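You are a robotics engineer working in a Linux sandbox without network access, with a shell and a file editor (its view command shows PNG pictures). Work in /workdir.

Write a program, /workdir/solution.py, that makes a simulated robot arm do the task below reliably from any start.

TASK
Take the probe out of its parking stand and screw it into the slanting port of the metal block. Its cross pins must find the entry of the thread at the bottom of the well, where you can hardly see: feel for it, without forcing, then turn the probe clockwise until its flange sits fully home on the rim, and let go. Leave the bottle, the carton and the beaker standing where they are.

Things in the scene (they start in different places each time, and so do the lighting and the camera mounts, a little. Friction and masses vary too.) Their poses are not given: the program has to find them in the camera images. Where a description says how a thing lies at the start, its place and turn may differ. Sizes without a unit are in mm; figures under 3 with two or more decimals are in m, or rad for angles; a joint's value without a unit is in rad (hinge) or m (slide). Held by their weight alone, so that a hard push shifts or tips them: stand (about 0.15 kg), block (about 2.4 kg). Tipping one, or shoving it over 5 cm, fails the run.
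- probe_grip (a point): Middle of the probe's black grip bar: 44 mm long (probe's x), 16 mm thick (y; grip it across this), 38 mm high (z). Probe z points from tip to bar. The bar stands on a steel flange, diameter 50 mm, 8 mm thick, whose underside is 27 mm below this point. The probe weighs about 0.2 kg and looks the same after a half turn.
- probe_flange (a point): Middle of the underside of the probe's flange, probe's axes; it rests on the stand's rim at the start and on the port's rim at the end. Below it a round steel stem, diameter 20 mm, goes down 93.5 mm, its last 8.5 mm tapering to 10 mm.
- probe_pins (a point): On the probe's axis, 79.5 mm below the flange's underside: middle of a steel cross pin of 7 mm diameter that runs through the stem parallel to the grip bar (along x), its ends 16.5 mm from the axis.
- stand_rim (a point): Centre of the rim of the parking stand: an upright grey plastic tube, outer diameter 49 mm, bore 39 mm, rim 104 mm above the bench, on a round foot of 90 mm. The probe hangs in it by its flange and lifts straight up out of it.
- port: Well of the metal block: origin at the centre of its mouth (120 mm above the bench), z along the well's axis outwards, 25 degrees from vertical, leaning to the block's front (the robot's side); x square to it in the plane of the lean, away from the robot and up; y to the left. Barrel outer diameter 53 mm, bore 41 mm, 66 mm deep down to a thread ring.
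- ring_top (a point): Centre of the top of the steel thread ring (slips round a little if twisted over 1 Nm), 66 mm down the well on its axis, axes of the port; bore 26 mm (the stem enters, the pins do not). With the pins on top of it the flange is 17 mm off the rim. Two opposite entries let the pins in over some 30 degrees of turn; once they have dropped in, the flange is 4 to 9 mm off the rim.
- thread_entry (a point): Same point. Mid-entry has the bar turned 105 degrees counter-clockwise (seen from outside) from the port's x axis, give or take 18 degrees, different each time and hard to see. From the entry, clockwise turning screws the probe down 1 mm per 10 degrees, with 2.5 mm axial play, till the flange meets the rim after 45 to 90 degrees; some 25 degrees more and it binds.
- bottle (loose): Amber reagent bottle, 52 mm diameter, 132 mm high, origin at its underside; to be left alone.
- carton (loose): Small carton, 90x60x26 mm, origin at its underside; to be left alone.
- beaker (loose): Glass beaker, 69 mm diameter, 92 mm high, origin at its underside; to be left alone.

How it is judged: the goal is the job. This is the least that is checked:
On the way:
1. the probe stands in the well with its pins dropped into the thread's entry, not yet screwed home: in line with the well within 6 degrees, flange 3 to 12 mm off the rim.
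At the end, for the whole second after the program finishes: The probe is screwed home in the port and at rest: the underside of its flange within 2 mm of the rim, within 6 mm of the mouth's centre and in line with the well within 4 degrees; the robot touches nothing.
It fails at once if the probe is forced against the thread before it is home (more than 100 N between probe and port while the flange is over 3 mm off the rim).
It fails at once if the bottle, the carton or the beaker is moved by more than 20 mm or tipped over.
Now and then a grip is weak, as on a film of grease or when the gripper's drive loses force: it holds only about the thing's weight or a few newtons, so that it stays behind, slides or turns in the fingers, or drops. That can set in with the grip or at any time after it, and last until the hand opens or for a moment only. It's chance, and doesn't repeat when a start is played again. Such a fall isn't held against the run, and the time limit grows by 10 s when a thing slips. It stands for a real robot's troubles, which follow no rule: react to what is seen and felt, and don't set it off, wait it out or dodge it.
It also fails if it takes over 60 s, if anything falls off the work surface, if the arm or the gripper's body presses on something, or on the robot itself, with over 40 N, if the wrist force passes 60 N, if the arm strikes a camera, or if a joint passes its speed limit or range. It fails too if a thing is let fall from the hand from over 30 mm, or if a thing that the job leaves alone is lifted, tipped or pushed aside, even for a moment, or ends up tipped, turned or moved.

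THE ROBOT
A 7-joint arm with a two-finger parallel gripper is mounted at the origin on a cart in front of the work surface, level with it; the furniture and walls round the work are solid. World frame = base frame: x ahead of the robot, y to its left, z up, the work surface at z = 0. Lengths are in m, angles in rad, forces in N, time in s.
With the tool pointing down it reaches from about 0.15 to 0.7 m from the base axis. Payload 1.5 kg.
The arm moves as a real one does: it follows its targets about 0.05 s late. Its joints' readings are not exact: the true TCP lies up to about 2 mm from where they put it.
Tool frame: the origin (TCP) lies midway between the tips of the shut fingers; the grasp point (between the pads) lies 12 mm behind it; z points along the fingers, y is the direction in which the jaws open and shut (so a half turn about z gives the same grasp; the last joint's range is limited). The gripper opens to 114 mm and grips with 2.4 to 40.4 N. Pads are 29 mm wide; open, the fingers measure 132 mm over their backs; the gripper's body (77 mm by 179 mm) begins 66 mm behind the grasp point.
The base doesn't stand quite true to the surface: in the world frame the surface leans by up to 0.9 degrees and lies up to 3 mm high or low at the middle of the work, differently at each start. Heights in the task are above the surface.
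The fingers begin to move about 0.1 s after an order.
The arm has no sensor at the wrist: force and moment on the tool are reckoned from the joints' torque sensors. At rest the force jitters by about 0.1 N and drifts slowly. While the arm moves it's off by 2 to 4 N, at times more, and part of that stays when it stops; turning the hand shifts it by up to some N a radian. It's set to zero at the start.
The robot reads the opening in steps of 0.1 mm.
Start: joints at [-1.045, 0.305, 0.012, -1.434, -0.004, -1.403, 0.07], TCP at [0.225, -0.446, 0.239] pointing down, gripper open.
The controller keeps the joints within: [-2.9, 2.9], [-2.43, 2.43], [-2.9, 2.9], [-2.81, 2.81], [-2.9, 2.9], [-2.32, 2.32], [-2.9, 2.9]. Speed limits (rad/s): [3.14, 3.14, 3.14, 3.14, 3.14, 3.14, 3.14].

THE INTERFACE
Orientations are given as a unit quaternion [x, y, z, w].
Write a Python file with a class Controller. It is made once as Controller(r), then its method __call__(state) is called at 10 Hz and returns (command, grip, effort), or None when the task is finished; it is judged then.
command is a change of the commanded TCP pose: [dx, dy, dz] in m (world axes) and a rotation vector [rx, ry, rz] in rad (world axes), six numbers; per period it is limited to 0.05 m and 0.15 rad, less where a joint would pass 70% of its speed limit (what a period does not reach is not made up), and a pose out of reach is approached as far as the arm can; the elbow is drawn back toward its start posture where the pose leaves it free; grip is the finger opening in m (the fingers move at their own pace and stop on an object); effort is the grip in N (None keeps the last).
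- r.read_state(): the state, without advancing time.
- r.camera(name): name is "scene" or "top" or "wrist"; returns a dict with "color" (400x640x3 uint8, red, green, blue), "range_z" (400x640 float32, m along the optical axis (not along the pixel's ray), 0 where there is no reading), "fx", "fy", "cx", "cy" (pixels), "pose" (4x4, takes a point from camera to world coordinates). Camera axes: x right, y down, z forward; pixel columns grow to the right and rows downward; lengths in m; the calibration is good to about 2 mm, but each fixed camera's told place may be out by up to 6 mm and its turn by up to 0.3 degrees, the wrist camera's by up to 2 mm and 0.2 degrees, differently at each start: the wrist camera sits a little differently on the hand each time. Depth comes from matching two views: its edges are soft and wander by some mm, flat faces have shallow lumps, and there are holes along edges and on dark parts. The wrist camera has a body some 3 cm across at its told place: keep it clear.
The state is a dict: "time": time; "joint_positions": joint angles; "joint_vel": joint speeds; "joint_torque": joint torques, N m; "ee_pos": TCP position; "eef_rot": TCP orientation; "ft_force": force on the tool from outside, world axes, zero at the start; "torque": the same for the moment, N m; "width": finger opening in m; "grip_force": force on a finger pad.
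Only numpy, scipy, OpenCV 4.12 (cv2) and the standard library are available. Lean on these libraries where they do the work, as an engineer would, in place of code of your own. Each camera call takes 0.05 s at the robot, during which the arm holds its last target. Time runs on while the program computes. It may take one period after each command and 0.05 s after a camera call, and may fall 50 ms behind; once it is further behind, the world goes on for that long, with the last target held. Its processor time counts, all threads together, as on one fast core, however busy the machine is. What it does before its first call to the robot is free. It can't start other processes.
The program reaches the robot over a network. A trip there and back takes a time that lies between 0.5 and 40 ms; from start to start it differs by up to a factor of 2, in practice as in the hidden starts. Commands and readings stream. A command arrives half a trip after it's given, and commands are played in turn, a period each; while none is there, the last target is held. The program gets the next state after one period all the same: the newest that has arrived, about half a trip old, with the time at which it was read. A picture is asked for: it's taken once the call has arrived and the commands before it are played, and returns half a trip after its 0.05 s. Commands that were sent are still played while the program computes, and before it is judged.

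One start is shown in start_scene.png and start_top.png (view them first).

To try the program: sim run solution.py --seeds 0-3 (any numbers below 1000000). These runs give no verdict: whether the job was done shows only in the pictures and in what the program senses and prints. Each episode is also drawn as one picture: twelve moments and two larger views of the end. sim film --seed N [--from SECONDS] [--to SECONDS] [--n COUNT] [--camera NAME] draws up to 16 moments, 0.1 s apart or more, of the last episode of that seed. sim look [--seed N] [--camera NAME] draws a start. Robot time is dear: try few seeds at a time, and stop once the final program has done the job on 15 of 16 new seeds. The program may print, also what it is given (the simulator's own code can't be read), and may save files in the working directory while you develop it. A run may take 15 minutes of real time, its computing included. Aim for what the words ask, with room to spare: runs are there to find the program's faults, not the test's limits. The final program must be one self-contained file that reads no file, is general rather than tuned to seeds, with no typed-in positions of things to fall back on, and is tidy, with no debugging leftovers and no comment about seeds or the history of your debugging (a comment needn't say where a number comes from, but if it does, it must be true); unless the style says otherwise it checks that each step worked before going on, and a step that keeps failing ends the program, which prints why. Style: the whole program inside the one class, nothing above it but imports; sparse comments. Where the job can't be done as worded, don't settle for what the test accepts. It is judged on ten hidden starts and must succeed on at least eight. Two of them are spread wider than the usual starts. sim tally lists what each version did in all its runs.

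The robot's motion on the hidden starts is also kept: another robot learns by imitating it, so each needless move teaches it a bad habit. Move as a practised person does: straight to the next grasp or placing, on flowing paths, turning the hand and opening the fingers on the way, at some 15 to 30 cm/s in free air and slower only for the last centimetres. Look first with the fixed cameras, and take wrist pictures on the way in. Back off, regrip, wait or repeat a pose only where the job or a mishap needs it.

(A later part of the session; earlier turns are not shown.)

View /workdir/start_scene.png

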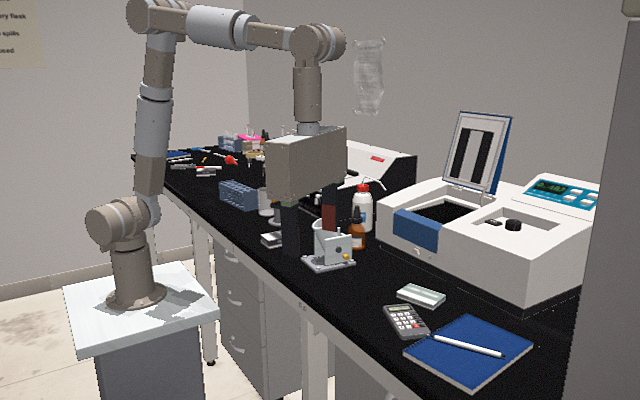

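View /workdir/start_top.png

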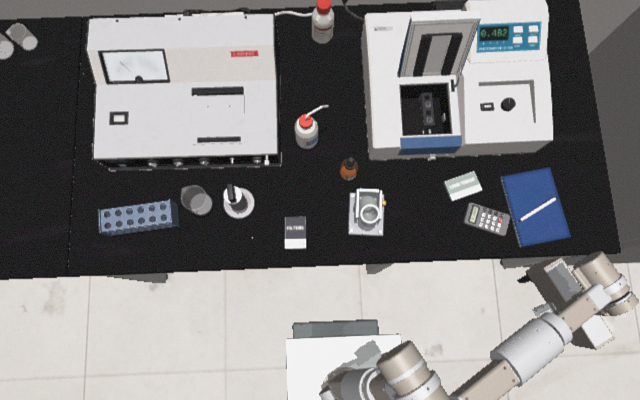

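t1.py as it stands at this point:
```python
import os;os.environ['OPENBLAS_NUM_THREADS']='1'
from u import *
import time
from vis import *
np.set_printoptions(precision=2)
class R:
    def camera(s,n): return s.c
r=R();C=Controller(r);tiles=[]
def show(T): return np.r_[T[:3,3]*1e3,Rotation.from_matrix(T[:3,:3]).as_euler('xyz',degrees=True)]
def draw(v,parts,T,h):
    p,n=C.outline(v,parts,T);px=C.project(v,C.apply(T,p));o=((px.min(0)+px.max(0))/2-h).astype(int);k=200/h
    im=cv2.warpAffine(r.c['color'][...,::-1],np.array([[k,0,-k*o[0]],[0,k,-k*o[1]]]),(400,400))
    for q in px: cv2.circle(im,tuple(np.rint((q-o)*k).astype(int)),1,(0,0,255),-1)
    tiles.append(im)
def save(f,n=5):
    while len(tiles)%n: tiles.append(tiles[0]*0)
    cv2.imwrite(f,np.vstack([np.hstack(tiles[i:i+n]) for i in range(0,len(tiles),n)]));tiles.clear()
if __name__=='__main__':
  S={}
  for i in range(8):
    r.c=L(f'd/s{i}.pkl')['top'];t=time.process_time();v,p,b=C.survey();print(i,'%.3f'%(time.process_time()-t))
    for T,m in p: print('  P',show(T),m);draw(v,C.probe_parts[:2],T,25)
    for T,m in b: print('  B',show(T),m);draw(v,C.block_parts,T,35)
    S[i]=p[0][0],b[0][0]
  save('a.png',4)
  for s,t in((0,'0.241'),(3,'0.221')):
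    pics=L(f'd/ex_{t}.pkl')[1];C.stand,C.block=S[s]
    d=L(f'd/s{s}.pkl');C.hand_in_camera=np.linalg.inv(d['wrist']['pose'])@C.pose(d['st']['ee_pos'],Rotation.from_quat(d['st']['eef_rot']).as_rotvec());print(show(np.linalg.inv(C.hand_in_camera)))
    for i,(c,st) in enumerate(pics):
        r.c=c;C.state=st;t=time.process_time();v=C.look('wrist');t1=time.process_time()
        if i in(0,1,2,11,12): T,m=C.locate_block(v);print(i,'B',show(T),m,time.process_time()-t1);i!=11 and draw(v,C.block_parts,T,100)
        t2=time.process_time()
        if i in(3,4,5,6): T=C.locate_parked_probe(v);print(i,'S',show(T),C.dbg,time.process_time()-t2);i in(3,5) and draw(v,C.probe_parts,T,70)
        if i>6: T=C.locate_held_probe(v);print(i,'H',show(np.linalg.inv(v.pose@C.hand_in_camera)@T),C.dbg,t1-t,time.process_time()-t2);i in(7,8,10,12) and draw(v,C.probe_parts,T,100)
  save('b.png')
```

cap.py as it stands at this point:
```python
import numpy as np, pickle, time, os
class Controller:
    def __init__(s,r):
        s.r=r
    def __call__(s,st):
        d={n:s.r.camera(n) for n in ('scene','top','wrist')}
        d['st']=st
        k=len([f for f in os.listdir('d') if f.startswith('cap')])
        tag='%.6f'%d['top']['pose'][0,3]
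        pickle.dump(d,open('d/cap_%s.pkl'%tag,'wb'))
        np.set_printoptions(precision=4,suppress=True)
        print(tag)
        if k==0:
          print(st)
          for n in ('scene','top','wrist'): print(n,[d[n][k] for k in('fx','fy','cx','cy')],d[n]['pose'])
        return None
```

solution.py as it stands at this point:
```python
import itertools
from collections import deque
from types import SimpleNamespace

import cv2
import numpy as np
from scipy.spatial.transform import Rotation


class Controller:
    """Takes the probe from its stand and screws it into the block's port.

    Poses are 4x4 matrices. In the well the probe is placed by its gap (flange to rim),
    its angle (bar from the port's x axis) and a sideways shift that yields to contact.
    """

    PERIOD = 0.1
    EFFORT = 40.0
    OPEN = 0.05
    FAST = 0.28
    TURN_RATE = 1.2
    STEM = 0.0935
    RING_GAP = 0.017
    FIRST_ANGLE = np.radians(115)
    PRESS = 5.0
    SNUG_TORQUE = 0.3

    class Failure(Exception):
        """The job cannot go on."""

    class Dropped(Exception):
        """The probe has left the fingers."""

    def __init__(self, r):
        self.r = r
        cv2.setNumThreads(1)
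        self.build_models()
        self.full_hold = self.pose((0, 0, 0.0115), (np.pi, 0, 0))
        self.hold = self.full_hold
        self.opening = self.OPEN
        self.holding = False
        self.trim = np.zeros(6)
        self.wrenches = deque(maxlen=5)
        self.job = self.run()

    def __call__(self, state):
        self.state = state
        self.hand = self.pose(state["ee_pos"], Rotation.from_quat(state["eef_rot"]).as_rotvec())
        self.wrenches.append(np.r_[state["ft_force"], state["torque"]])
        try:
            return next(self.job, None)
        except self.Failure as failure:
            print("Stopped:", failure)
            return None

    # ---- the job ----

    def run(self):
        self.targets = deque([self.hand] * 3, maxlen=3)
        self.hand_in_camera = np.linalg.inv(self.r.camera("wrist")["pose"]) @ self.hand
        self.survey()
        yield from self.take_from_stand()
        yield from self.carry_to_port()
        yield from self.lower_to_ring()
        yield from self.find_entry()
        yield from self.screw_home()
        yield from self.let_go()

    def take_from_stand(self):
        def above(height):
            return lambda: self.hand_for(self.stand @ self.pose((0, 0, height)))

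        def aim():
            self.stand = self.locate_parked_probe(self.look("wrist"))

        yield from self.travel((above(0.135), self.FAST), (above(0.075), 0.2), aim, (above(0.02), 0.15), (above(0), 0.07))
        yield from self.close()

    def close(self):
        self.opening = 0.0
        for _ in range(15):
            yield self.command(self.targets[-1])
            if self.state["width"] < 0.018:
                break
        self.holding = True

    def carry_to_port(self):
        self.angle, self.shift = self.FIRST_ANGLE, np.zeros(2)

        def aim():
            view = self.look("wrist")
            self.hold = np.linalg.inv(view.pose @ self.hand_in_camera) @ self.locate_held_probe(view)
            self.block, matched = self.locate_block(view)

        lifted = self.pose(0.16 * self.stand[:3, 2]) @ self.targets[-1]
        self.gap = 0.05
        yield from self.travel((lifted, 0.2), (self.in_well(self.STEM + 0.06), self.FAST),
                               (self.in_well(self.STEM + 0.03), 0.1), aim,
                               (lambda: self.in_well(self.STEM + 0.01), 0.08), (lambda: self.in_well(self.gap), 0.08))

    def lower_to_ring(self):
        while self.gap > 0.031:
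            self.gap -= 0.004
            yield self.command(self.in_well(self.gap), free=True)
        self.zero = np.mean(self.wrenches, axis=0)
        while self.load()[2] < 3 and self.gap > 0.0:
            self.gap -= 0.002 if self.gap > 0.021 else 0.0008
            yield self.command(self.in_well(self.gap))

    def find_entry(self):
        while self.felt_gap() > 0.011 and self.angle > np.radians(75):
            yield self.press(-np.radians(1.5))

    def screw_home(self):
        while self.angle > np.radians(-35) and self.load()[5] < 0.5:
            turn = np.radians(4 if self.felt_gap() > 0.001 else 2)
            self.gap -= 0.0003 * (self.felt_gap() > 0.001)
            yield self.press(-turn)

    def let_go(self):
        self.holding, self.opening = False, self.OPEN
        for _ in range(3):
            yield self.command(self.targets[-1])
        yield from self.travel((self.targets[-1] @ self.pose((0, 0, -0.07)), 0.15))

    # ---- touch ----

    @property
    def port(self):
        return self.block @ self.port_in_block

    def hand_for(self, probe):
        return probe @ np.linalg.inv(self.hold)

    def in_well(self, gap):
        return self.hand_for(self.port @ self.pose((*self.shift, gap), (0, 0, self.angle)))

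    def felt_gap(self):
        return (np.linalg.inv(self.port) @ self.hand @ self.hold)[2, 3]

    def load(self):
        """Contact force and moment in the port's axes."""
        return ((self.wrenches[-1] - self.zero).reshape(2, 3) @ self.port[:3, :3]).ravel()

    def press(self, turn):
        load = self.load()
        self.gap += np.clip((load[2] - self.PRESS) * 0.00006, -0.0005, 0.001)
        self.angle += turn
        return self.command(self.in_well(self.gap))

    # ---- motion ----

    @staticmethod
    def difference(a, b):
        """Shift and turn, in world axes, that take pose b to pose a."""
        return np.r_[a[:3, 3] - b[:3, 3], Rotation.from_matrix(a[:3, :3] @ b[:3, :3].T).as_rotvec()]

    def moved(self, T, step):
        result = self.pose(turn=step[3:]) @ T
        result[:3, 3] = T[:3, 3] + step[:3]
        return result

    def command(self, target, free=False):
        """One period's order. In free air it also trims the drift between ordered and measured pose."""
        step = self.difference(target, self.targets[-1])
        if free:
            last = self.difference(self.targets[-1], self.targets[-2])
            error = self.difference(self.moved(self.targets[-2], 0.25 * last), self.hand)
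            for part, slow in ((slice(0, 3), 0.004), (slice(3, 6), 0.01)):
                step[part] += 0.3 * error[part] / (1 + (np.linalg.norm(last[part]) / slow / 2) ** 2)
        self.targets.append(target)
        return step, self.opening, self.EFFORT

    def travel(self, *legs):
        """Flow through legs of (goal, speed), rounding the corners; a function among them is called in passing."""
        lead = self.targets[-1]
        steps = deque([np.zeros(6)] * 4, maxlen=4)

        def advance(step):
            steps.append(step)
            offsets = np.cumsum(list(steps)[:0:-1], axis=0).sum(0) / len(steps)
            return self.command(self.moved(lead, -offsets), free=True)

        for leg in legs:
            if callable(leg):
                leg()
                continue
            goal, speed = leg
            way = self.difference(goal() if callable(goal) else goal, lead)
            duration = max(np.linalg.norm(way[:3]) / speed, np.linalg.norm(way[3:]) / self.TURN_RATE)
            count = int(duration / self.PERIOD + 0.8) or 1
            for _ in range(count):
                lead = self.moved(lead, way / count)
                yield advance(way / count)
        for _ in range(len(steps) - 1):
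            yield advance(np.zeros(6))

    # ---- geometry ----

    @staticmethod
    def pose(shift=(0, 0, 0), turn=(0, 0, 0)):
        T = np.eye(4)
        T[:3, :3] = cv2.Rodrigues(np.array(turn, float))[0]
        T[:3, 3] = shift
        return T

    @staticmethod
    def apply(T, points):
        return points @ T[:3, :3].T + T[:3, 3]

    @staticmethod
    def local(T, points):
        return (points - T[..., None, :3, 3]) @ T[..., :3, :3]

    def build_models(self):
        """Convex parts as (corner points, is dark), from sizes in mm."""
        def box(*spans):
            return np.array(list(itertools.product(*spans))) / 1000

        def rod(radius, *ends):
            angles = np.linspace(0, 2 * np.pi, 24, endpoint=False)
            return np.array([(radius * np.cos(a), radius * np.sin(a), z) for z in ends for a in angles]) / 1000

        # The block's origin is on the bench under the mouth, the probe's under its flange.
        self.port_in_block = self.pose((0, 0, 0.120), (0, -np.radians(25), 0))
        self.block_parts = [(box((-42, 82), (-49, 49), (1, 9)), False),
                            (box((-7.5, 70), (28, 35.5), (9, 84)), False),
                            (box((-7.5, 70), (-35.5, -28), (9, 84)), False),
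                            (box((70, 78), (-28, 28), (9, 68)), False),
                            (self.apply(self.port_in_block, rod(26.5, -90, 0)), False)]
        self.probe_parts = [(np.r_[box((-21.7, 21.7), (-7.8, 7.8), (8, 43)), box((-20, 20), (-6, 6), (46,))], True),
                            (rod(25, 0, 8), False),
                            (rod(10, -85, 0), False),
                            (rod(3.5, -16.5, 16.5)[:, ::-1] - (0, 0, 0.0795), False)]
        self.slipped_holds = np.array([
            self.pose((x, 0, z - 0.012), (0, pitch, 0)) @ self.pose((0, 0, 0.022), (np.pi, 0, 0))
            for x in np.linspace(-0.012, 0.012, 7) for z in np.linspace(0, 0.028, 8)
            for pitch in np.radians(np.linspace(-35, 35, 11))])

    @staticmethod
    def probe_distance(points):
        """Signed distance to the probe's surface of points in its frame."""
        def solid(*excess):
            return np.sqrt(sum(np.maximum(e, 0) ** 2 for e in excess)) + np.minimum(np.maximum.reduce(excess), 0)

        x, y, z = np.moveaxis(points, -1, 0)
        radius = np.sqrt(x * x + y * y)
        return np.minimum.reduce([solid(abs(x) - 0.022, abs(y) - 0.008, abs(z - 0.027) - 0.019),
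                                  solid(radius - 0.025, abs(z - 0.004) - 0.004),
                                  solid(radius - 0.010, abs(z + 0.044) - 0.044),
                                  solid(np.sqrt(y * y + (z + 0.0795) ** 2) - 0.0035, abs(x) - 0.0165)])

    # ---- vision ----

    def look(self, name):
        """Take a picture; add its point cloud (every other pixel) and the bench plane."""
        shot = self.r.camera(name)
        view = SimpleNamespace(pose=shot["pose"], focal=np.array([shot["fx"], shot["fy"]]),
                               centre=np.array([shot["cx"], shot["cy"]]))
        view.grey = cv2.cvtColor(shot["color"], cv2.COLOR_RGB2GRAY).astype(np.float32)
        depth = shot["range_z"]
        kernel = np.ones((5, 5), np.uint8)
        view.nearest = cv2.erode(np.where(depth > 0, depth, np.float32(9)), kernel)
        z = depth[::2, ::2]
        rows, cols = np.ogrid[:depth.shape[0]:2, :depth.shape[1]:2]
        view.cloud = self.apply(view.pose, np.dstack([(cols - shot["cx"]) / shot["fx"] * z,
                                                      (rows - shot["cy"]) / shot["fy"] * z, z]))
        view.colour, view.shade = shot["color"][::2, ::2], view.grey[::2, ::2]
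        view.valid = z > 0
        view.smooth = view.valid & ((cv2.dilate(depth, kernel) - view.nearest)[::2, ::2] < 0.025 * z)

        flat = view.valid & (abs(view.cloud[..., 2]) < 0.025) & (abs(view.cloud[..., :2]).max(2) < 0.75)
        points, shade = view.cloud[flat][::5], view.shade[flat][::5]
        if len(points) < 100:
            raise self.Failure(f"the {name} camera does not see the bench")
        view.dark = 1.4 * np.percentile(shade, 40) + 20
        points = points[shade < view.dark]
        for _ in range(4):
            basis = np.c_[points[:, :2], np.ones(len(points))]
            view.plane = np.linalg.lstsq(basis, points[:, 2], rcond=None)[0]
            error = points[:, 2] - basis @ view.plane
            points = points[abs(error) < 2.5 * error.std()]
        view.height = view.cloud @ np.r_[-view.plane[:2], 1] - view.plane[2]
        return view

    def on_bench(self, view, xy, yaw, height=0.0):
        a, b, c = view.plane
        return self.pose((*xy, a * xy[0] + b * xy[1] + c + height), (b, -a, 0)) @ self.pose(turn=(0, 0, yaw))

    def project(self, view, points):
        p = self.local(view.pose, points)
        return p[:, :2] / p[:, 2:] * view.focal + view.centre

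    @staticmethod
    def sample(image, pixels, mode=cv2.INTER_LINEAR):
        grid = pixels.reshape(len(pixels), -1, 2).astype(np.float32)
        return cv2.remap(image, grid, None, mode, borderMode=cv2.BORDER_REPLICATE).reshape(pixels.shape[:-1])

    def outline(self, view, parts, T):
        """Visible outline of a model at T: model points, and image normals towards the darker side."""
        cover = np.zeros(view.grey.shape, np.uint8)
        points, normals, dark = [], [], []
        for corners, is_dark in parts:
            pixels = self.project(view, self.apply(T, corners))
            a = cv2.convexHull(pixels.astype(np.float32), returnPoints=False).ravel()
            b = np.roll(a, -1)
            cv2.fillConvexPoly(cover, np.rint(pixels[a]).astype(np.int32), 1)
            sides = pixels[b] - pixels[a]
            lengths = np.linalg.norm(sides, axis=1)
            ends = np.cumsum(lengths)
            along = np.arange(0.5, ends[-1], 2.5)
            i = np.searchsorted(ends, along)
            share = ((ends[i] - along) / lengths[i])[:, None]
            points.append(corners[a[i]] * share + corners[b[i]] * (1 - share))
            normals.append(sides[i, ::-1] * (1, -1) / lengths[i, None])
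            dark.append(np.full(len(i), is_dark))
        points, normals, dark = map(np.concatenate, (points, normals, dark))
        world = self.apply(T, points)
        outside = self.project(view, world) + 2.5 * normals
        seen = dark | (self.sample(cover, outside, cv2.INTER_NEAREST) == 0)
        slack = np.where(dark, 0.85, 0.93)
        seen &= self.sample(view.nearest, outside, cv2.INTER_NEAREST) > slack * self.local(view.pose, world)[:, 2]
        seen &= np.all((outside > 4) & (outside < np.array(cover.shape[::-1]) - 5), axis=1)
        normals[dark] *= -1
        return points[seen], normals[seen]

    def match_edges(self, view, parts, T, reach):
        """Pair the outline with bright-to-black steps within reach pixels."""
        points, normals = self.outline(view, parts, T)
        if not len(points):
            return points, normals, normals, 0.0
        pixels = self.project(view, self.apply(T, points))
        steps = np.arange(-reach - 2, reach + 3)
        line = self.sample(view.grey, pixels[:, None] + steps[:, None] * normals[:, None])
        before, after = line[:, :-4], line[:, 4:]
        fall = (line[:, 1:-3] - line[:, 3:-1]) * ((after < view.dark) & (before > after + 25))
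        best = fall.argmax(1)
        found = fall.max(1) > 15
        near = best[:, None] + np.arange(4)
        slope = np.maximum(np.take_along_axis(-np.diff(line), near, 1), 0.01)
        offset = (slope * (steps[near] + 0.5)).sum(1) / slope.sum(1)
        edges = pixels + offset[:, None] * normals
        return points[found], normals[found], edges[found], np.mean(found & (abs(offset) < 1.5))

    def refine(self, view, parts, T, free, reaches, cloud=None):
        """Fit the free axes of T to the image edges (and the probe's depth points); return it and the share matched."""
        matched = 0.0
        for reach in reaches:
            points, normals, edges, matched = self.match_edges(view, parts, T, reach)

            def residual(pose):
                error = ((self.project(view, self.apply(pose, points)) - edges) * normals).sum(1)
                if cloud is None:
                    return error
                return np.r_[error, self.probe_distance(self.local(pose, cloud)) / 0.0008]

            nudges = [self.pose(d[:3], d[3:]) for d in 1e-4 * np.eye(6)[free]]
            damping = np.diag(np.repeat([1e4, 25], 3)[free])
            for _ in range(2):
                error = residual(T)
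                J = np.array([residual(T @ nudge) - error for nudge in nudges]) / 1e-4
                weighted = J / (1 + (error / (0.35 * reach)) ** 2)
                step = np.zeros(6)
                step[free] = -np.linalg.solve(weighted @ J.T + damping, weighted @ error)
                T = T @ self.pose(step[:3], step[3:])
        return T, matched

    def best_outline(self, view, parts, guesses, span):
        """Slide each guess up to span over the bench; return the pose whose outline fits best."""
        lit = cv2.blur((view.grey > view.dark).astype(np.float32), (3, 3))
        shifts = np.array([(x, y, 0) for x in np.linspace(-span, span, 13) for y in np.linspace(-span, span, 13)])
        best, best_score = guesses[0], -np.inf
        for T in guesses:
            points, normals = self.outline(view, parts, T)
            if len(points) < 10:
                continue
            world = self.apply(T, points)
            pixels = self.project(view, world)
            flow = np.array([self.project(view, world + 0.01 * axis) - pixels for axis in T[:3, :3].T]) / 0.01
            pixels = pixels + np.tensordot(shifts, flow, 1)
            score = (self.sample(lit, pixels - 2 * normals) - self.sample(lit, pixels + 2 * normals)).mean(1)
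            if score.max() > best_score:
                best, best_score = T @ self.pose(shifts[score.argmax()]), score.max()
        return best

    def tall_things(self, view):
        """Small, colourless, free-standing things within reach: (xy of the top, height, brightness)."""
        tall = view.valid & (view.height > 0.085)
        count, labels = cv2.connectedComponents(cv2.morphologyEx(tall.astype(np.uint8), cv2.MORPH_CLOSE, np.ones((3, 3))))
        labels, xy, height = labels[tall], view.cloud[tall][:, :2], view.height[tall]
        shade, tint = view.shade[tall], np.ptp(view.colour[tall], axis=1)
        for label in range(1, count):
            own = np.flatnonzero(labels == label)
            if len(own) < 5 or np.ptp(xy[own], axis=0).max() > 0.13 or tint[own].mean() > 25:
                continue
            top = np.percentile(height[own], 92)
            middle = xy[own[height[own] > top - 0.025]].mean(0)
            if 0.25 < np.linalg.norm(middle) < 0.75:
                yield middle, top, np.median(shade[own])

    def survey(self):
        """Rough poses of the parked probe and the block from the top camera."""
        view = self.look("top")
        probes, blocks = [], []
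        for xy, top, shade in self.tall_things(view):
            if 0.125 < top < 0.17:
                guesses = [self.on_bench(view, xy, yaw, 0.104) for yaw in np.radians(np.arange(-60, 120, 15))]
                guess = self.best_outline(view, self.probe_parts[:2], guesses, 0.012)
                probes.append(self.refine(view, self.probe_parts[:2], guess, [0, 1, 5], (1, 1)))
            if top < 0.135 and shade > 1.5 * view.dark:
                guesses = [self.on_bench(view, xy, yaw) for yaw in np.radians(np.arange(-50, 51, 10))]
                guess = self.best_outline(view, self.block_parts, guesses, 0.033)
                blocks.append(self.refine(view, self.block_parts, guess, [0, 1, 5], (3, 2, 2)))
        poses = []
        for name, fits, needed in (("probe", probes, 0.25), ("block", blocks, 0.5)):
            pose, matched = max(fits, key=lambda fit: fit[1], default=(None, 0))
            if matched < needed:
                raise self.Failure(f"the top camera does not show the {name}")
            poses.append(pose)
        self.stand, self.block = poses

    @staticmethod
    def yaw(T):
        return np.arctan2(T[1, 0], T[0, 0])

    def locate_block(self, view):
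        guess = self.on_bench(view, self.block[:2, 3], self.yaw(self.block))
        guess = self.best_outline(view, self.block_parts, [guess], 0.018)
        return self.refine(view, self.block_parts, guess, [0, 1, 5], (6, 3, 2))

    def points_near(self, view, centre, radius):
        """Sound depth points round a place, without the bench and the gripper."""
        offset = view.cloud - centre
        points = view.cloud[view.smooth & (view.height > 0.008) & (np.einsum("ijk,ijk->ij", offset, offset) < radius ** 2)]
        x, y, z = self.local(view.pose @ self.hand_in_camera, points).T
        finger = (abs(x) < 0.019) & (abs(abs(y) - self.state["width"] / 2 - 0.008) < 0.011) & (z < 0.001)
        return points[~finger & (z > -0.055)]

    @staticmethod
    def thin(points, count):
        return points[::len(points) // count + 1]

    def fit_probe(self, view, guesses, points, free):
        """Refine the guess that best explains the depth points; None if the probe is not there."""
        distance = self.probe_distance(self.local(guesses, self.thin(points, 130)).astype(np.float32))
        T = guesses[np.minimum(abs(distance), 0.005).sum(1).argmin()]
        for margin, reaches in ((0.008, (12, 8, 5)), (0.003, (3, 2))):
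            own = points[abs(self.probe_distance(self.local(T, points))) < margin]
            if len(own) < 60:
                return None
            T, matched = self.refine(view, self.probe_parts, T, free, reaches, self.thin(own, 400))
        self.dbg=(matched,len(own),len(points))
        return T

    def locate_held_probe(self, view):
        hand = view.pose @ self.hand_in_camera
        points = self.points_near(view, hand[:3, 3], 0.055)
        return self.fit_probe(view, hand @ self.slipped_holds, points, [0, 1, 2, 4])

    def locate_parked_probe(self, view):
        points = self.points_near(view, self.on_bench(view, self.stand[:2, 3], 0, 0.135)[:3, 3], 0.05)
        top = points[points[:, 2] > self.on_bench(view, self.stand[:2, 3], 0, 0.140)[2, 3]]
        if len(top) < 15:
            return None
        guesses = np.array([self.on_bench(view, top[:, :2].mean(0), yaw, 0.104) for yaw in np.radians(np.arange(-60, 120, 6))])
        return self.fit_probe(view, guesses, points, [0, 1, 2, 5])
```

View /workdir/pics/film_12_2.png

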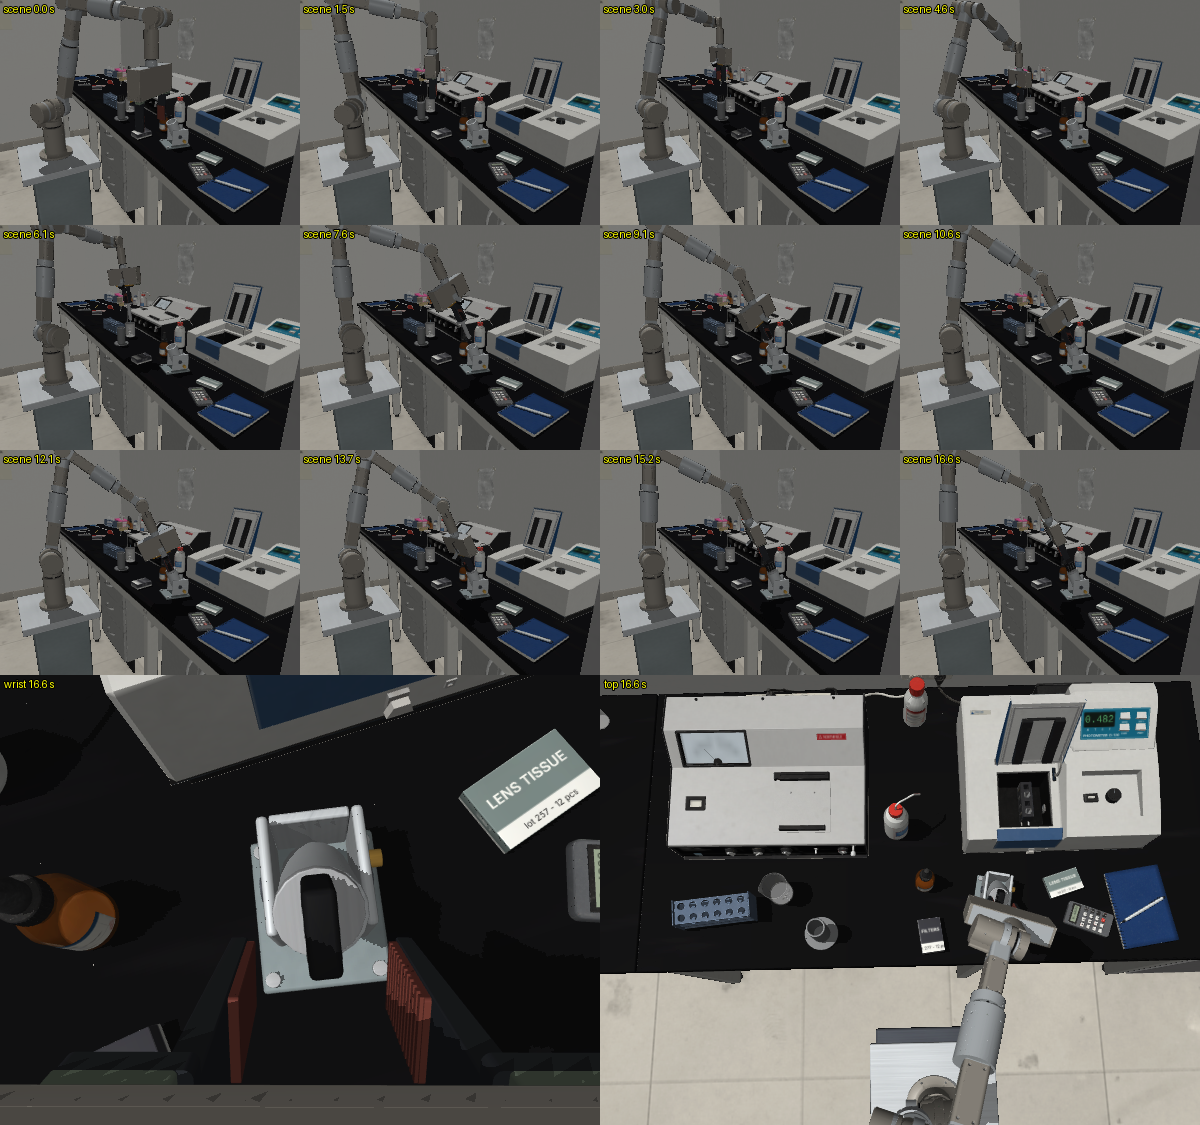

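```bash
cd /workdir; sed -i 's/from vis import/from solution import/' t1.py; cat > t2.py <<'E'
from t1 import *
for t in ('0.25726','0.22264'):
    log,pics,x=L(f'd/r_{t}.pkl');C.stand,C.block,C.hand_in_camera=x['stand'],x['block'],x['hic']
    _,r.c,C.state=pics[2];v=C.look('wrist');T=C.locate_parked_probe(v)
    Q=C.local(T,v.cloud[v.smooth]);h=v.height[v.smooth];rr=np.hypot(Q[:,0],Q[:,1])
    print(t,(T[2,3]-C.on_bench(v,T[:2,3],0)[2,3])*1e3,np.median(h[(rr<.022)&(abs(Q[:,1])>.014)&(h>.1)])*1e3,np.median(h[(abs(Q[:,0])<.015)&(abs(Q[:,1])<.003)&(h>.1)])*1e3)
    for k in(3,4):
        _,r.c,C.state=pics[k];v=C.look('wrist');B,m=C.locate_block(v);print(show(B),m,show(C.refine(v,C.block_parts,B,[0,1,2,5],(3,2,2))[0]))
E
python3 t2.py
```

```text
0.25726 103.91649096767024 112.00740976114403 149.91274731552602
[443.21 117.03   0.46   0.     0.87  12.99] 0.9490445859872612 [443.02 117.03   0.87   0.     0.87  12.98]
[444.26 119.92   0.81   0.17   0.99  10.78] 0.9109947643979057 [443.87 120.02   2.67   0.17   0.99  10.71]
0.22264 104.94676893813211 112.86774627194238 151.14079018891513
[ 500.51 -167.35   -5.93    0.73    0.03  -11.8 ] 0.9230769230769231 [ 499.3  -166.94   -2.79    0.73    0.03  -11.8 ]
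[ 498.32 -169.74   -6.5     0.73    0.2   -11.57] 0.592391304347826 [ 497.87 -170.5    -0.56    0.73    0.2   -11.31]
```

```bash
cd /workdir; cat > ed.py <<'E'
s=open('solution.py').read()
def between(a,b,new):
    global s
    i=s.index(a);j=s.index(b,i) if b else len(s);s=s[:i]+new+s[j:]
def rep(a,b):
    global s
    assert s.count(a)==1,(a,s.count(a));s=s.replace(a,b)
def done(): open('solution.py','w').write(s)
E
cat > e1.py <<'E'
from ed import *
between('    PERIOD = 0.1','    # ---- geometry','''    PERIOD = 0.1
    EFFORT = 40.0
    OPEN = 0.05
    FAST = 0.28
    TURN_RATE = 1.2
    BLEND = 4  # periods over which a corner is rounded
    STEM = 0.0935
    ENTERED_GAP = 0.0115
    FIRST_ANGLE = np.radians(115)  # in the entry, or short of it when turning clockwise
    PITCH = 0.001 / np.radians(10)
    PRESS = 5.0
    SNUG_TORQUE = 0.22

    class Failure(Exception):
        """The job cannot go on."""

    class Mishap(Exception):
        """A step went wrong and can be tried again."""

    def __init__(self, r):
        self.r = r
        cv2.setNumThreads(1)
        self.build_models()
        self.full_hold = self.pose((0, 0, 0.012), (np.pi, 0, 0))
        self.hold = self.full_hold  # the probe in the hand's frame
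        self.opening = self.OPEN
        self.held_width = None
        self.slipped = False
        self.wrenches = deque(maxlen=5)
        self.steps = np.zeros((self.BLEND, 6))
        self.job = self.run()

    def __call__(self, state):
        self.state = state
        self.hand = self.pose(state["ee_pos"], Rotation.from_quat(state["eef_rot"]).as_rotvec())
        self.wrenches.append(np.r_[state["ft_force"], state["torque"]])
        try:
            return next(self.job, None)
        except self.Failure as failure:
            print("Stopped:", failure)
            return None

    # ---- the job: each step returns the next ----

    def run(self):
        self.targets = deque([self.hand] * 2, maxlen=2)
        self.hand_in_camera = np.linalg.inv(self.r.camera("wrist")["pose"]) @ self.hand
        self.survey()
        step, mishaps = self.take_from_stand, 0
        while step:
            try:
                step = yield from step()
            except self.Mishap as mishap:
                mishaps += 1
                if mishaps > 4:
                    raise self.Failure(f"too many mishaps, the last being that {mishap}")
                print("Recovering:", mishap)
                step = self.recover

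    def take_from_stand(self):
        def above(height):
            return self.hand_for(self.stand @ self.pose((0, 0, height)))

        self.hold, self.opening = self.full_hold, self.OPEN
        if self.distance_to(above(0.075)) > 0.08:
            yield from self.travel(above(0.135), self.FAST)
            yield from self.travel(above(0.075), 0.2)
        else:
            yield from self.travel(above(0.075), 0.2, stop=True)
        self.stand = self.locate_parked_probe()
        yield from self.travel(above(0.02), 0.15)
        yield from self.travel(above(0), 0.07, stop=True)
        yield from self.close(0.016)
        yield from self.travel(above(0.16), 0.2)
        return self.carry_to_port

    def carry_to_port(self):
        self.shift = np.zeros(2)
        self.gap = self.STEM + 0.06
        bearing = np.arctan2(self.block[1, 3], self.block[0, 3])
        self.half_turn = -np.pi if self.yaw(self.block) - bearing > np.radians(42) else 0.0  # spares the last joint
        self.angle = self.FIRST_ANGLE + self.half_turn
        yield from self.travel(self.in_well(self.gap), self.FAST)
        yield from self.travel(self.in_well(self.STEM + 0.03), 0.1)
        for _ in range(4):
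            view = self.look("wrist")
            self.block = self.locate_block(view)
            if not self.measure_hold(view):
                break
            # With the bar level, gravity no longer swings a loose probe out of line.
            self.slipped, self.angle = True, np.pi / 2 + self.half_turn
            yield from self.travel(self.in_well(self.STEM + 0.02), 0.12, stop=True)
        self.zero = np.mean(self.wrenches, axis=0)
        yield from self.travel(self.in_well(self.STEM + 0.01), 0.08, guard=True)
        yield from self.travel(self.in_well(0.07), 0.06, guard=True)
        self.gap, self.angle = 0.024, self.FIRST_ANGLE + self.half_turn
        yield from self.travel(self.in_well(0.036), 0.08, guard=True)
        yield from self.travel(self.in_well(self.gap), 0.04, guard=True)
        self.zero = np.mean(self.wrenches, axis=0)
        yield from self.settle(guard=True)
        return self.find_entry

    def find_entry(self):
        """Sink until the pins touch, then turn under light pressure until they drop in."""
        turn = -np.radians(2)
        for _ in range(110):
            touching = self.load()[2] > 2.5
            if self.felt_gap() < (self.ENTERED_GAP if touching else -0.003):
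                return self.regrip if self.slipped else self.screw_home
            if self.angle - self.half_turn < np.radians(70):
                turn = np.radians(3)
            if self.angle - self.half_turn > np.radians(140) and turn > 0:
                break
            yield self.press(turn, 0.0) if touching else self.press(0.0, 0.0008)
        raise self.Mishap("the pins did not find the thread's entry")

    def screw_home(self):
        """Follow the thread down until the flange has stopped sinking and the probe is snug."""
        angles, gaps, torques = [], [], []
        while self.angle - self.half_turn > np.radians(-60):
            angles.append(self.angle)
            gaps.append(self.felt_gap())
            torques.append(self.load()[5])
            landed = np.argmax(np.array(gaps) < gaps[-1] + 0.0004)
            idle_turn = np.degrees(angles[landed] - self.angle)
            torque = np.mean(torques[-2:]) - np.median(torques[-16:])
            if self.state["width"] > 0.018:
                raise self.Mishap("the bar turned in the fingers")
            if idle_turn > 32 or torque > self.SNUG_TORQUE * (1 if idle_turn > 12 else 2):
                return self.let_go
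            turn = np.radians(2.5 if idle_turn > 12 else 4)
            yield self.press(-turn, turn * self.PITCH if idle_turn < 8.5 else 0.0)
        raise self.Mishap("the probe turns without getting tight")

    def let_go(self):
        yield from self.open()
        yield from self.travel(self.pose(0.06 * self.port[:3, 2]) @ self.targets[-1], 0.15, stop=True)
        view = self.look("wrist")
        self.block = self.locate_block(view)
        gap = self.locate_probe_in_well(view)[2, 3]
        if gap > 0.002:
            raise self.Mishap(f"the flange is still {1000 * gap:.1f} mm off the rim")
        print("The probe is home.")

    def regrip(self):
        yield from self.open()
        return self.take_in_well

    def take_in_well(self):
        self.hold = self.full_hold
        probe = self.locate_probe_in_well(self.look("wrist"))
        grasp = self.hand_for(self.port @ probe)
        if self.distance_to(grasp) > 0.04:
            yield from self.travel(grasp @ self.pose((0, 0, -0.035)), 0.15)
        yield from self.travel(grasp, 0.07, stop=True)
        self.zero = np.mean(self.wrenches, axis=0) - (0, 0, 2, 0, 0, 0)  # with the probe's weight
        yield from self.close(0.016)
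        self.gap, self.shift = probe[2, 3] + 0.0005, np.zeros(2)
        self.angle += self.wrap(self.yaw(probe) - self.angle)
        yield from self.travel(self.in_well(self.gap), 0.03, stop=True)
        return self.screw_home if self.gap < self.ENTERED_GAP else self.find_entry

    def recover(self):
        """See where the probe is now and pick the step to go on with."""
        x, y, gap = (np.linalg.inv(self.port) @ self.hand @ self.hold)[:3, 3]
        at_port = np.hypot(x, y) < 0.03
        yield from self.settle()
        if self.held_width:
            if at_port and gap < 0.013:
                return self.regrip
            if at_port:
                yield from self.travel(self.in_well(self.STEM + 0.02), 0.1, guard=gap < self.STEM)
            return self.carry_to_port
        yield from self.open()
        return self.take_in_well if at_port else self.take_from_stand

    # ---- grip and touch ----

    def close(self, width):
        self.opening = 0.0
        for _ in range(15):
            yield self.command(self.targets[-1])
            if self.state["width"] < width + 0.001:
                break
        if abs(self.state["width"] - width) > 0.003:
            raise self.Mishap("the fingers missed the grip bar")
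        self.held_width, self.slipped = width, False

    def open(self):
        self.held_width, self.opening = None, self.OPEN
        eased = self.targets[-1] @ self.pose((0, 0, -0.001))
        for _ in range(10):
            if self.state["width"] > 0.03:
                return
            yield self.command(eased)
        raise self.Failure("the fingers do not open")

    @property
    def port(self):
        return self.block @ self.port_in_block

    def hand_for(self, probe):
        return probe @ np.linalg.inv(self.hold)

    def in_well(self, gap):
        return self.hand_for(self.port @ self.pose((*self.shift, gap), (0, 0, self.angle)))

    def felt_gap(self):
        return (np.linalg.inv(self.port) @ self.hand @ self.hold)[2, 3]

    def load(self):
        """Contact force and moment in the port's axes."""
        return ((self.wrenches[-1] - self.zero).reshape(2, 3) @ self.port[:3, :3]).ravel()

    def press(self, turn, feed):
        """Turn and feed for a period, keeping a light push along the well and yielding sideways."""
        load = self.load()
        self.gap += min(0.00006 * (load[2] - self.PRESS), 0.002) - feed
        self.shift += 0.00008 * (load[:2] - np.clip(load[:2], -5, 5))
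        self.angle += turn
        return self.command(self.in_well(self.gap))

    # ---- motion ----

    def command(self, target, trim=False):
        """One period's order. Trimming takes out the drift between ordered and measured pose."""
        if self.held_width and self.state["width"] < self.held_width - 0.005:
            self.held_width = None
            raise self.Mishap("the probe slipped out of the fingers")
        step = self.difference(target, self.targets[-1])
        if trim:
            last = self.difference(self.targets[-1], self.targets[-2])
            error = self.difference(self.moved(self.targets[-2], 0.33 * last), self.hand)
            for part, brisk in ((slice(0, 3), 0.008), (slice(3, 6), 0.02)):
                step[part] += 0.25 * error[part] / (1 + (np.linalg.norm(last[part]) / brisk) ** 2)
        self.targets.append(target)
        return step, self.opening, self.EFFORT

    def travel(self, goal, speed, stop=False, guard=False):
        """Head for a pose. Unless told to stop, return while still under way, so the next leg flows on."""
        lead = self.moved(self.targets[-1], self.backlog())
        way = self.difference(goal, lead)
        duration = max(np.linalg.norm(way[:3]) / speed, np.linalg.norm(way[3:]) / self.TURN_RATE)
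        count = max(int(duration / self.PERIOD + 0.8), 1)
        for _ in range(count):
            yield from self.advance(way / count, guard)
        if stop:
            yield from self.settle(guard)

    def settle(self, guard=False):
        while self.steps[1:].any():
            yield from self.advance(np.zeros(6), guard)

    def backlog(self):
        """Each step is spread over BLEND periods; this much of the last ones is still to come."""
        return np.arange(self.BLEND) @ self.steps / self.BLEND

    def advance(self, step, guard):
        if guard and np.linalg.norm(self.load()[:3]) > 12:
            self.steps[:] = 0
            yield self.command(self.pose(0.002 * np.sign(self.load()[2]) * self.port[:3, 2]) @ self.hand)
            raise self.Mishap("the probe was blocked on its way")
        lead = self.moved(self.moved(self.targets[-1], self.backlog()), step)
        self.steps = np.vstack([self.steps[1:], step])
        yield self.command(self.moved(lead, -self.backlog()), trim=True)

    def distance_to(self, pose):
        return np.linalg.norm(pose[:3, 3] - self.hand[:3, 3])

''')
between('    @staticmethod\n    def yaw(T)','    def points_near','''    def locate_block(self, view):
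        guess = self.on_bench(view, self.block[:2, 3], self.yaw(self.block))
        guess = self.best_outline(view, self.block_parts, [guess], 0.018)
        block, matched = self.refine(view, self.block_parts, guess, [0, 1, 5], (6, 3, 2))
        if matched < 0.35:
            raise self.Mishap("the wrist camera does not show the block")
        return block

''')
rep('''    def build_models''','''    @staticmethod
    def yaw(T):
        return np.arctan2(T[1, 0], T[0, 0])

    @staticmethod
    def wrap(angle):
        return (angle + np.pi) % (2 * np.pi) - np.pi

    @staticmethod
    def difference(a, b):
        """Shift and turn, in world axes, that take pose b to pose a."""
        return np.r_[a[:3, 3] - b[:3, 3], Rotation.from_matrix(a[:3, :3] @ b[:3, :3].T).as_rotvec()]

    def moved(self, T, step):
        result = self.pose(turn=step[3:]) @ T
        result[:3, 3] = T[:3, 3] + step[:3]
        return result

    def build_models''')
rep('''        """Take a picture; add its point cloud (every other pixel) and the bench plane."""
        shot = self.r.camera(name)
''','''        return self.develop(self.r.camera(name), self.depth_scale if name == "wrist" else 1.0)

    def develop(self, shot, depth_scale):
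        """A picture with its point cloud (every other pixel) and the bench plane."""
''')
rep('depth = shot["range_z"]','depth = shot["range_z"] * np.float32(depth_scale)')
rep('f"the {name} camera does not see the bench"','"the camera does not see the bench"')
rep("        self.slipped = False\n","        self.slipped = False\n        self.depth_scale = 1.0\n")
between('    def fit_probe',None,'''    def fit_probe(self, view, guesses, points, free, place):
        """Refine the guess that best explains the depth points."""
        distance = self.probe_distance(self.local(guesses, self.thin(points, 130)).astype(np.float32))
        T = guesses[np.minimum(abs(distance), 0.005).sum(1).argmin()]
        for margin, reaches in ((0.008, (12, 8, 5)), (0.003, (3, 2))):
            own = points[abs(self.probe_distance(self.local(T, points))) < margin]
            if len(own) < max(60, 0.5 * len(points)):
                raise self.Mishap(f"the probe is not to be seen {place}")
            T, matched = self.refine(view, self.probe_parts, T, free, reaches, self.thin(own, 400))
        if matched < 0.12:
            raise self.Mishap(f"the probe's outline is not to be seen {place}")
        return T

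    def locate_parked_probe(self):
        """Also calibrates the wrist camera's depth on the known height of the parked flange."""
        shot = self.r.camera("wrist")
        view = self.develop(shot, self.depth_scale)
        foot = self.on_bench(view, self.stand[:2, 3], 0)
        centre = foot[:3, 3] + (0, 0, 0.135)
        heights = self.local(foot, self.points_near(view, centre, 0.05))[:, 2]
        flange = heights[abs(heights - 0.112) < 0.004]
        if len(flange) < 30 or np.sum(heights > 0.144) < 15:
            raise self.Mishap("the probe is not to be seen in its stand")
        self.depth_scale *= 0.112 / np.median(flange)
        view = self.develop(shot, self.depth_scale)
        points = self.points_near(view, centre, 0.05)
        middle = points[points[:, 2] > centre[2], :2].mean(0)
        guesses = np.array([self.on_bench(view, middle, yaw, 0.104) for yaw in self.yaw(self.stand) + self.bar_turns])
        return self.fit_probe(view, guesses, points, [0, 1, 2, 5], "in its stand")

    def measure_hold(self, view):
        """Update the probe's pose in the hand; tell whether it has slipped."""
        hand = view.pose @ self.hand_in_camera
        points = self.points_near(view, hand[:3, 3], 0.055)
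        probe = self.fit_probe(view, hand @ self.slipped_holds, points, [0, 1, 2, 4], "in the fingers")
        before, self.hold = self.hold, np.linalg.inv(hand) @ probe
        change = abs(self.difference(self.hold, before))
        return change[0] > 0.006 or change[2] > 0.003 or change[4] > np.radians(3)

    def locate_probe_in_well(self, view):
        """The probe's pose in the port's frame."""
        guesses = np.array([self.pose((0, 0, -0.07), (0, -lean, 0)) @ self.pose((0, 0, 0.07 + gap))
                            for lean in (0, 0.06, 0.12) for gap in np.arange(0, 0.03, 0.004)])
        turns = np.array([self.pose(turn=(0, 0, angle)) for angle in self.angle + self.bar_turns])
        points = self.points_near(view, self.apply(self.port, np.array([0, 0, 0.04])), 0.055)
        points = points[self.local(self.port, points)[:, 2] > 0.003]
        guesses = (self.port @ guesses[:, None] @ turns).reshape(-1, 4, 4)
        return np.linalg.inv(self.port) @ self.fit_probe(view, guesses, points, list(range(6)), "in the well")
''')
rep("        self.slipped_holds =","        self.bar_turns = np.radians(np.arange(-88, 90, 8))\n        self.slipped_holds =")
done()
w=open('wrap.txt').read()
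i=w.index("            try:");j=w.index("            pickle.dump")
w=w[:i]+w[j:]
w=w.replace("    def inject(","""    def locate_probe_in_well(s,v):
        T=super().locate_probe_in_well(v);print('  well',sh(T),'m %.2f'%s.m);return T
    def refine(s,*a):
        T,s.m=super().refine(*a);return T,s.m
    def locate_block(s,v):
        T=super().locate_block(v);print('  block',sh(T),'m %.2f'%s.m);return T
    def measure_hold(s,v):
        x=super().measure_hold(v);print('  hold',sh(s.hold),x,'m %.2f'%s.m);return x
    def inject(""").replace("'hold',sh(s.hold),'block',sh(s.block),","'scale %.4f'%s.depth_scale,'Mz %.2f'%max([e['load'][5] for e in s.log if 'load' in e]+[0]),'q7 %.2f'%max(abs(e['st']['joint_positions'][6]) for e in s.log),").replace("hic=","scale=s.depth_scale,hic=")
open('wrap.txt','w').write(w)
E
python3 e1.py; ./go 2-7
```

```text
seed 2: ran (16.12 s)
  peaks (forces smoothed over 0.04 s; joint_speed as a share of its limit): {'wrist_N': 7.53, 'joint_speed': 0.7}
  printed:
    tag 0.22264
      block [499.3, -167.0, -3.0, 0.8, 0.1, -11.8] m 0.96
      hold [1.6, 0.0, 10.0, 180.0, 0.8, 0.0] False m 0.38
      block [497.0, -166.1, -3.6, 0.7, 0.2, -11.7] m 0.89
      well [-0.4, 0.2, 1.0, -0.2, 0.9, 14.9] m 0.48
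    The probe is home.
    0.0 advance | 3.9 advance | 4.2 close | 4.7 advance | 5.5 advance [157.8 115] | 9.2 advance [33.1 115] | 9.4 find_entry [24.9 115] | 10.9 screw_home [9.0 111] | 13.8 open [1.6 13] | 14.1 advance [1.1 13] | 14.4 advance [31.5 13] | 14.8  [61.3 13]
    scale 0.9927 Mz 0.13 q7 2.19 stand [435.4, 283.5, 105.9, 0.4, -0.1, 9.8] cpu 0.049
seed 3: ran (14.94 s)
  peaks (forces smoothed over 0.04 s; joint_speed as a share of its limit): {'wrist_N': 10.02, 'joint_speed': 0.28}
  printed:
    tag 0.22074
      block [417.1, 241.5, -2.6, 0.0, -0.7, 2.3] m 0.96
      hold [2.9, -0.3, 10.6, 180.0, 0.5, 0.0] False m 0.45
      block [417.7, 242.5, -2.1, 0.2, -0.6, 2.3] m 0.85
      well [-0.7, 0.5, 1.3, -0.4, 0.3, 11.2] m 0.48
    The probe is home.
    0.0 advance | 2.5 advance | 2.8 close | 3.3 advance | 4.1 advance [84.8 115] | 7.9 advance [33.1 115] | 8.2 find_entry [25.0 115] | 9.7 screw_home [8.9 111] | 12.6 open [1.4 9] | 12.9 advance [0.9 9] | 13.3 advance [28.4 9] | 13.6  [59.0 9]
    scale 0.9997 Mz 0.10 q7 1.02 stand [432.9, -137.0, 101.0, 0.4, -0.6, 2.9] cpu 0.050
seed 4: ran (15.62 s)
  peaks (forces smoothed over 0.04 s; joint_speed as a share of its limit): {'wrist_N': 7.89, 'joint_speed': 0.7}
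  printed:
    tag 0.25443
      block [499.0, -203.5, 2.6, -0.3, 0.6, -12.1] m 0.94
      hold [1.6, -0.1, 11.1, 180.0, 0.5, 0.0] False m 0.46
      block [499.6, -203.3, 3.1, -0.1, 0.7, -11.8] m 0.86
      well [-3.1, -0.7, 1.1, -0.2, 0.4, 17.1] m 0.33
    The probe is home.
    0.0 advance | 3.4 advance | 3.7 close | 4.2 advance | 5.0 advance [151.4 115] | 8.7 advance [33.1 115] | 8.9 find_entry [24.9 115] | 10.6 screw_home [8.2 111] | 13.2 open [1.3 17] | 13.6 advance [0.5 17] | 13.9 advance [31.4 17] | 14.2  [61.3 17]
    scale 0.9936 Mz 0.10 q7 2.26 stand [443.9, 163.6, 106.7, -0.2, 0.8, -0.2] cpu 0.050
seed 5: ran (14.83 s)
  peaks (forces smoothed over 0.04 s; joint_speed as a share of its limit): {'wrist_N': 7.61, 'joint_speed': 0.25}
  printed:
    tag 0.21709
      block [531.8, 147.4, -0.8, 0.7, 0.2, -6.0] m 0.91
      hold [2.5, 0.0, 11.4, 180.0, 0.3, 0.0] False m 0.27
      block [533.1, 146.1, -0.0, 0.8, 0.3, -6.3] m 0.90
      well [-1.0, 1.1, 1.4, -0.7, 0.6, 22.9] m 0.48
    The probe is home.
    0.0 advance | 2.5 advance | 2.8 close | 3.3 advance | 4.1 advance [91.7 115] | 8.0 advance [33.1 115] | 8.3 find_entry [24.7 115] | 9.9 screw_home [8.6 111] | 12.5 open [1.6 21] | 12.8 advance [1.2 21] | 13.2 advance [28.9 21] | 13.5  [59.4 21]
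    scale 0.9991 Mz 0.45 q7 1.22 stand [504.8, -210.8, 99.3, 0.7, 0.4, -16.1] cpu 0.058
seed 6: ran (15.62 s)
  peaks (forces smoothed over 0.04 s; joint_speed as a share of its limit): {'wrist_N': 8.05, 'joint_speed': 0.69}
  printed:
    tag 0.23956
      block [496.9, -174.1, 3.3, 0.1, 0.8, -3.6] m 0.95
      hold [1.3, 0.4, 10.6, 180.0, -0.2, 0.0] False m 0.44
      block [496.6, -173.8, 3.5, 0.3, 0.9, -3.8] m 0.89
      well [-7.8, -0.7, 1.7, -0.4, -1.2, 45.5] m 0.47
    The probe is home.
    0.0 advance | 3.6 advance | 3.9 close | 4.4 advance | 5.2 advance [103.9 115] | 9.3 advance [33.0 115] | 9.6 find_entry [24.9 115] | 11.2 screw_home [8.2 111] | 13.2 open [1.5 36] | 13.5 advance [-0.2 36] | 13.9 advance [30.0 36] | 14.2  [60.5 36]
    scale 1.0007 Mz 0.60 q7 2.48 stand [485.0, 163.2, 108.9, -0.3, 0.8, -33.2] cpu 0.050
seed 7: ran (15.52 s)
  peaks (forces smoothed over 0.04 s; joint_speed as a share of its limit): {'wrist_N': 7.74, 'joint_speed': 0.28}
  printed:
    tag 0.23172
      block [422.1, 251.3, 3.1, 0.5, -0.3, -7.9] m 0.96
      hold [2.7, -0.8, 10.2, 180.0, 0.6, 0.0] False m 0.38
      block [421.7, 252.4, 3.4, 0.6, -0.1, -7.5] m 0.81
      well [-0.1, 1.6, 1.3, -0.2, 0.2, 3.1] m 0.49
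    The probe is home.
    0.0 advance | 2.6 advance | 2.9 close | 3.4 advance | 4.2 advance [25.8 115] | 8.3 advance [33.0 115] | 8.7 find_entry [24.8 115] | 10.1 screw_home [10.3 111] | 13.2 open [1.7 1] | 13.4 advance [1.0 1] | 13.8 advance [28.2 1] | 14.2  [59.0 1]
    scale 0.9977 Mz 0.07 q7 1.24 stand [508.4, -189.8, 103.1, 0.7, 0.4, -34.0] cpu 0.041
6 run
```

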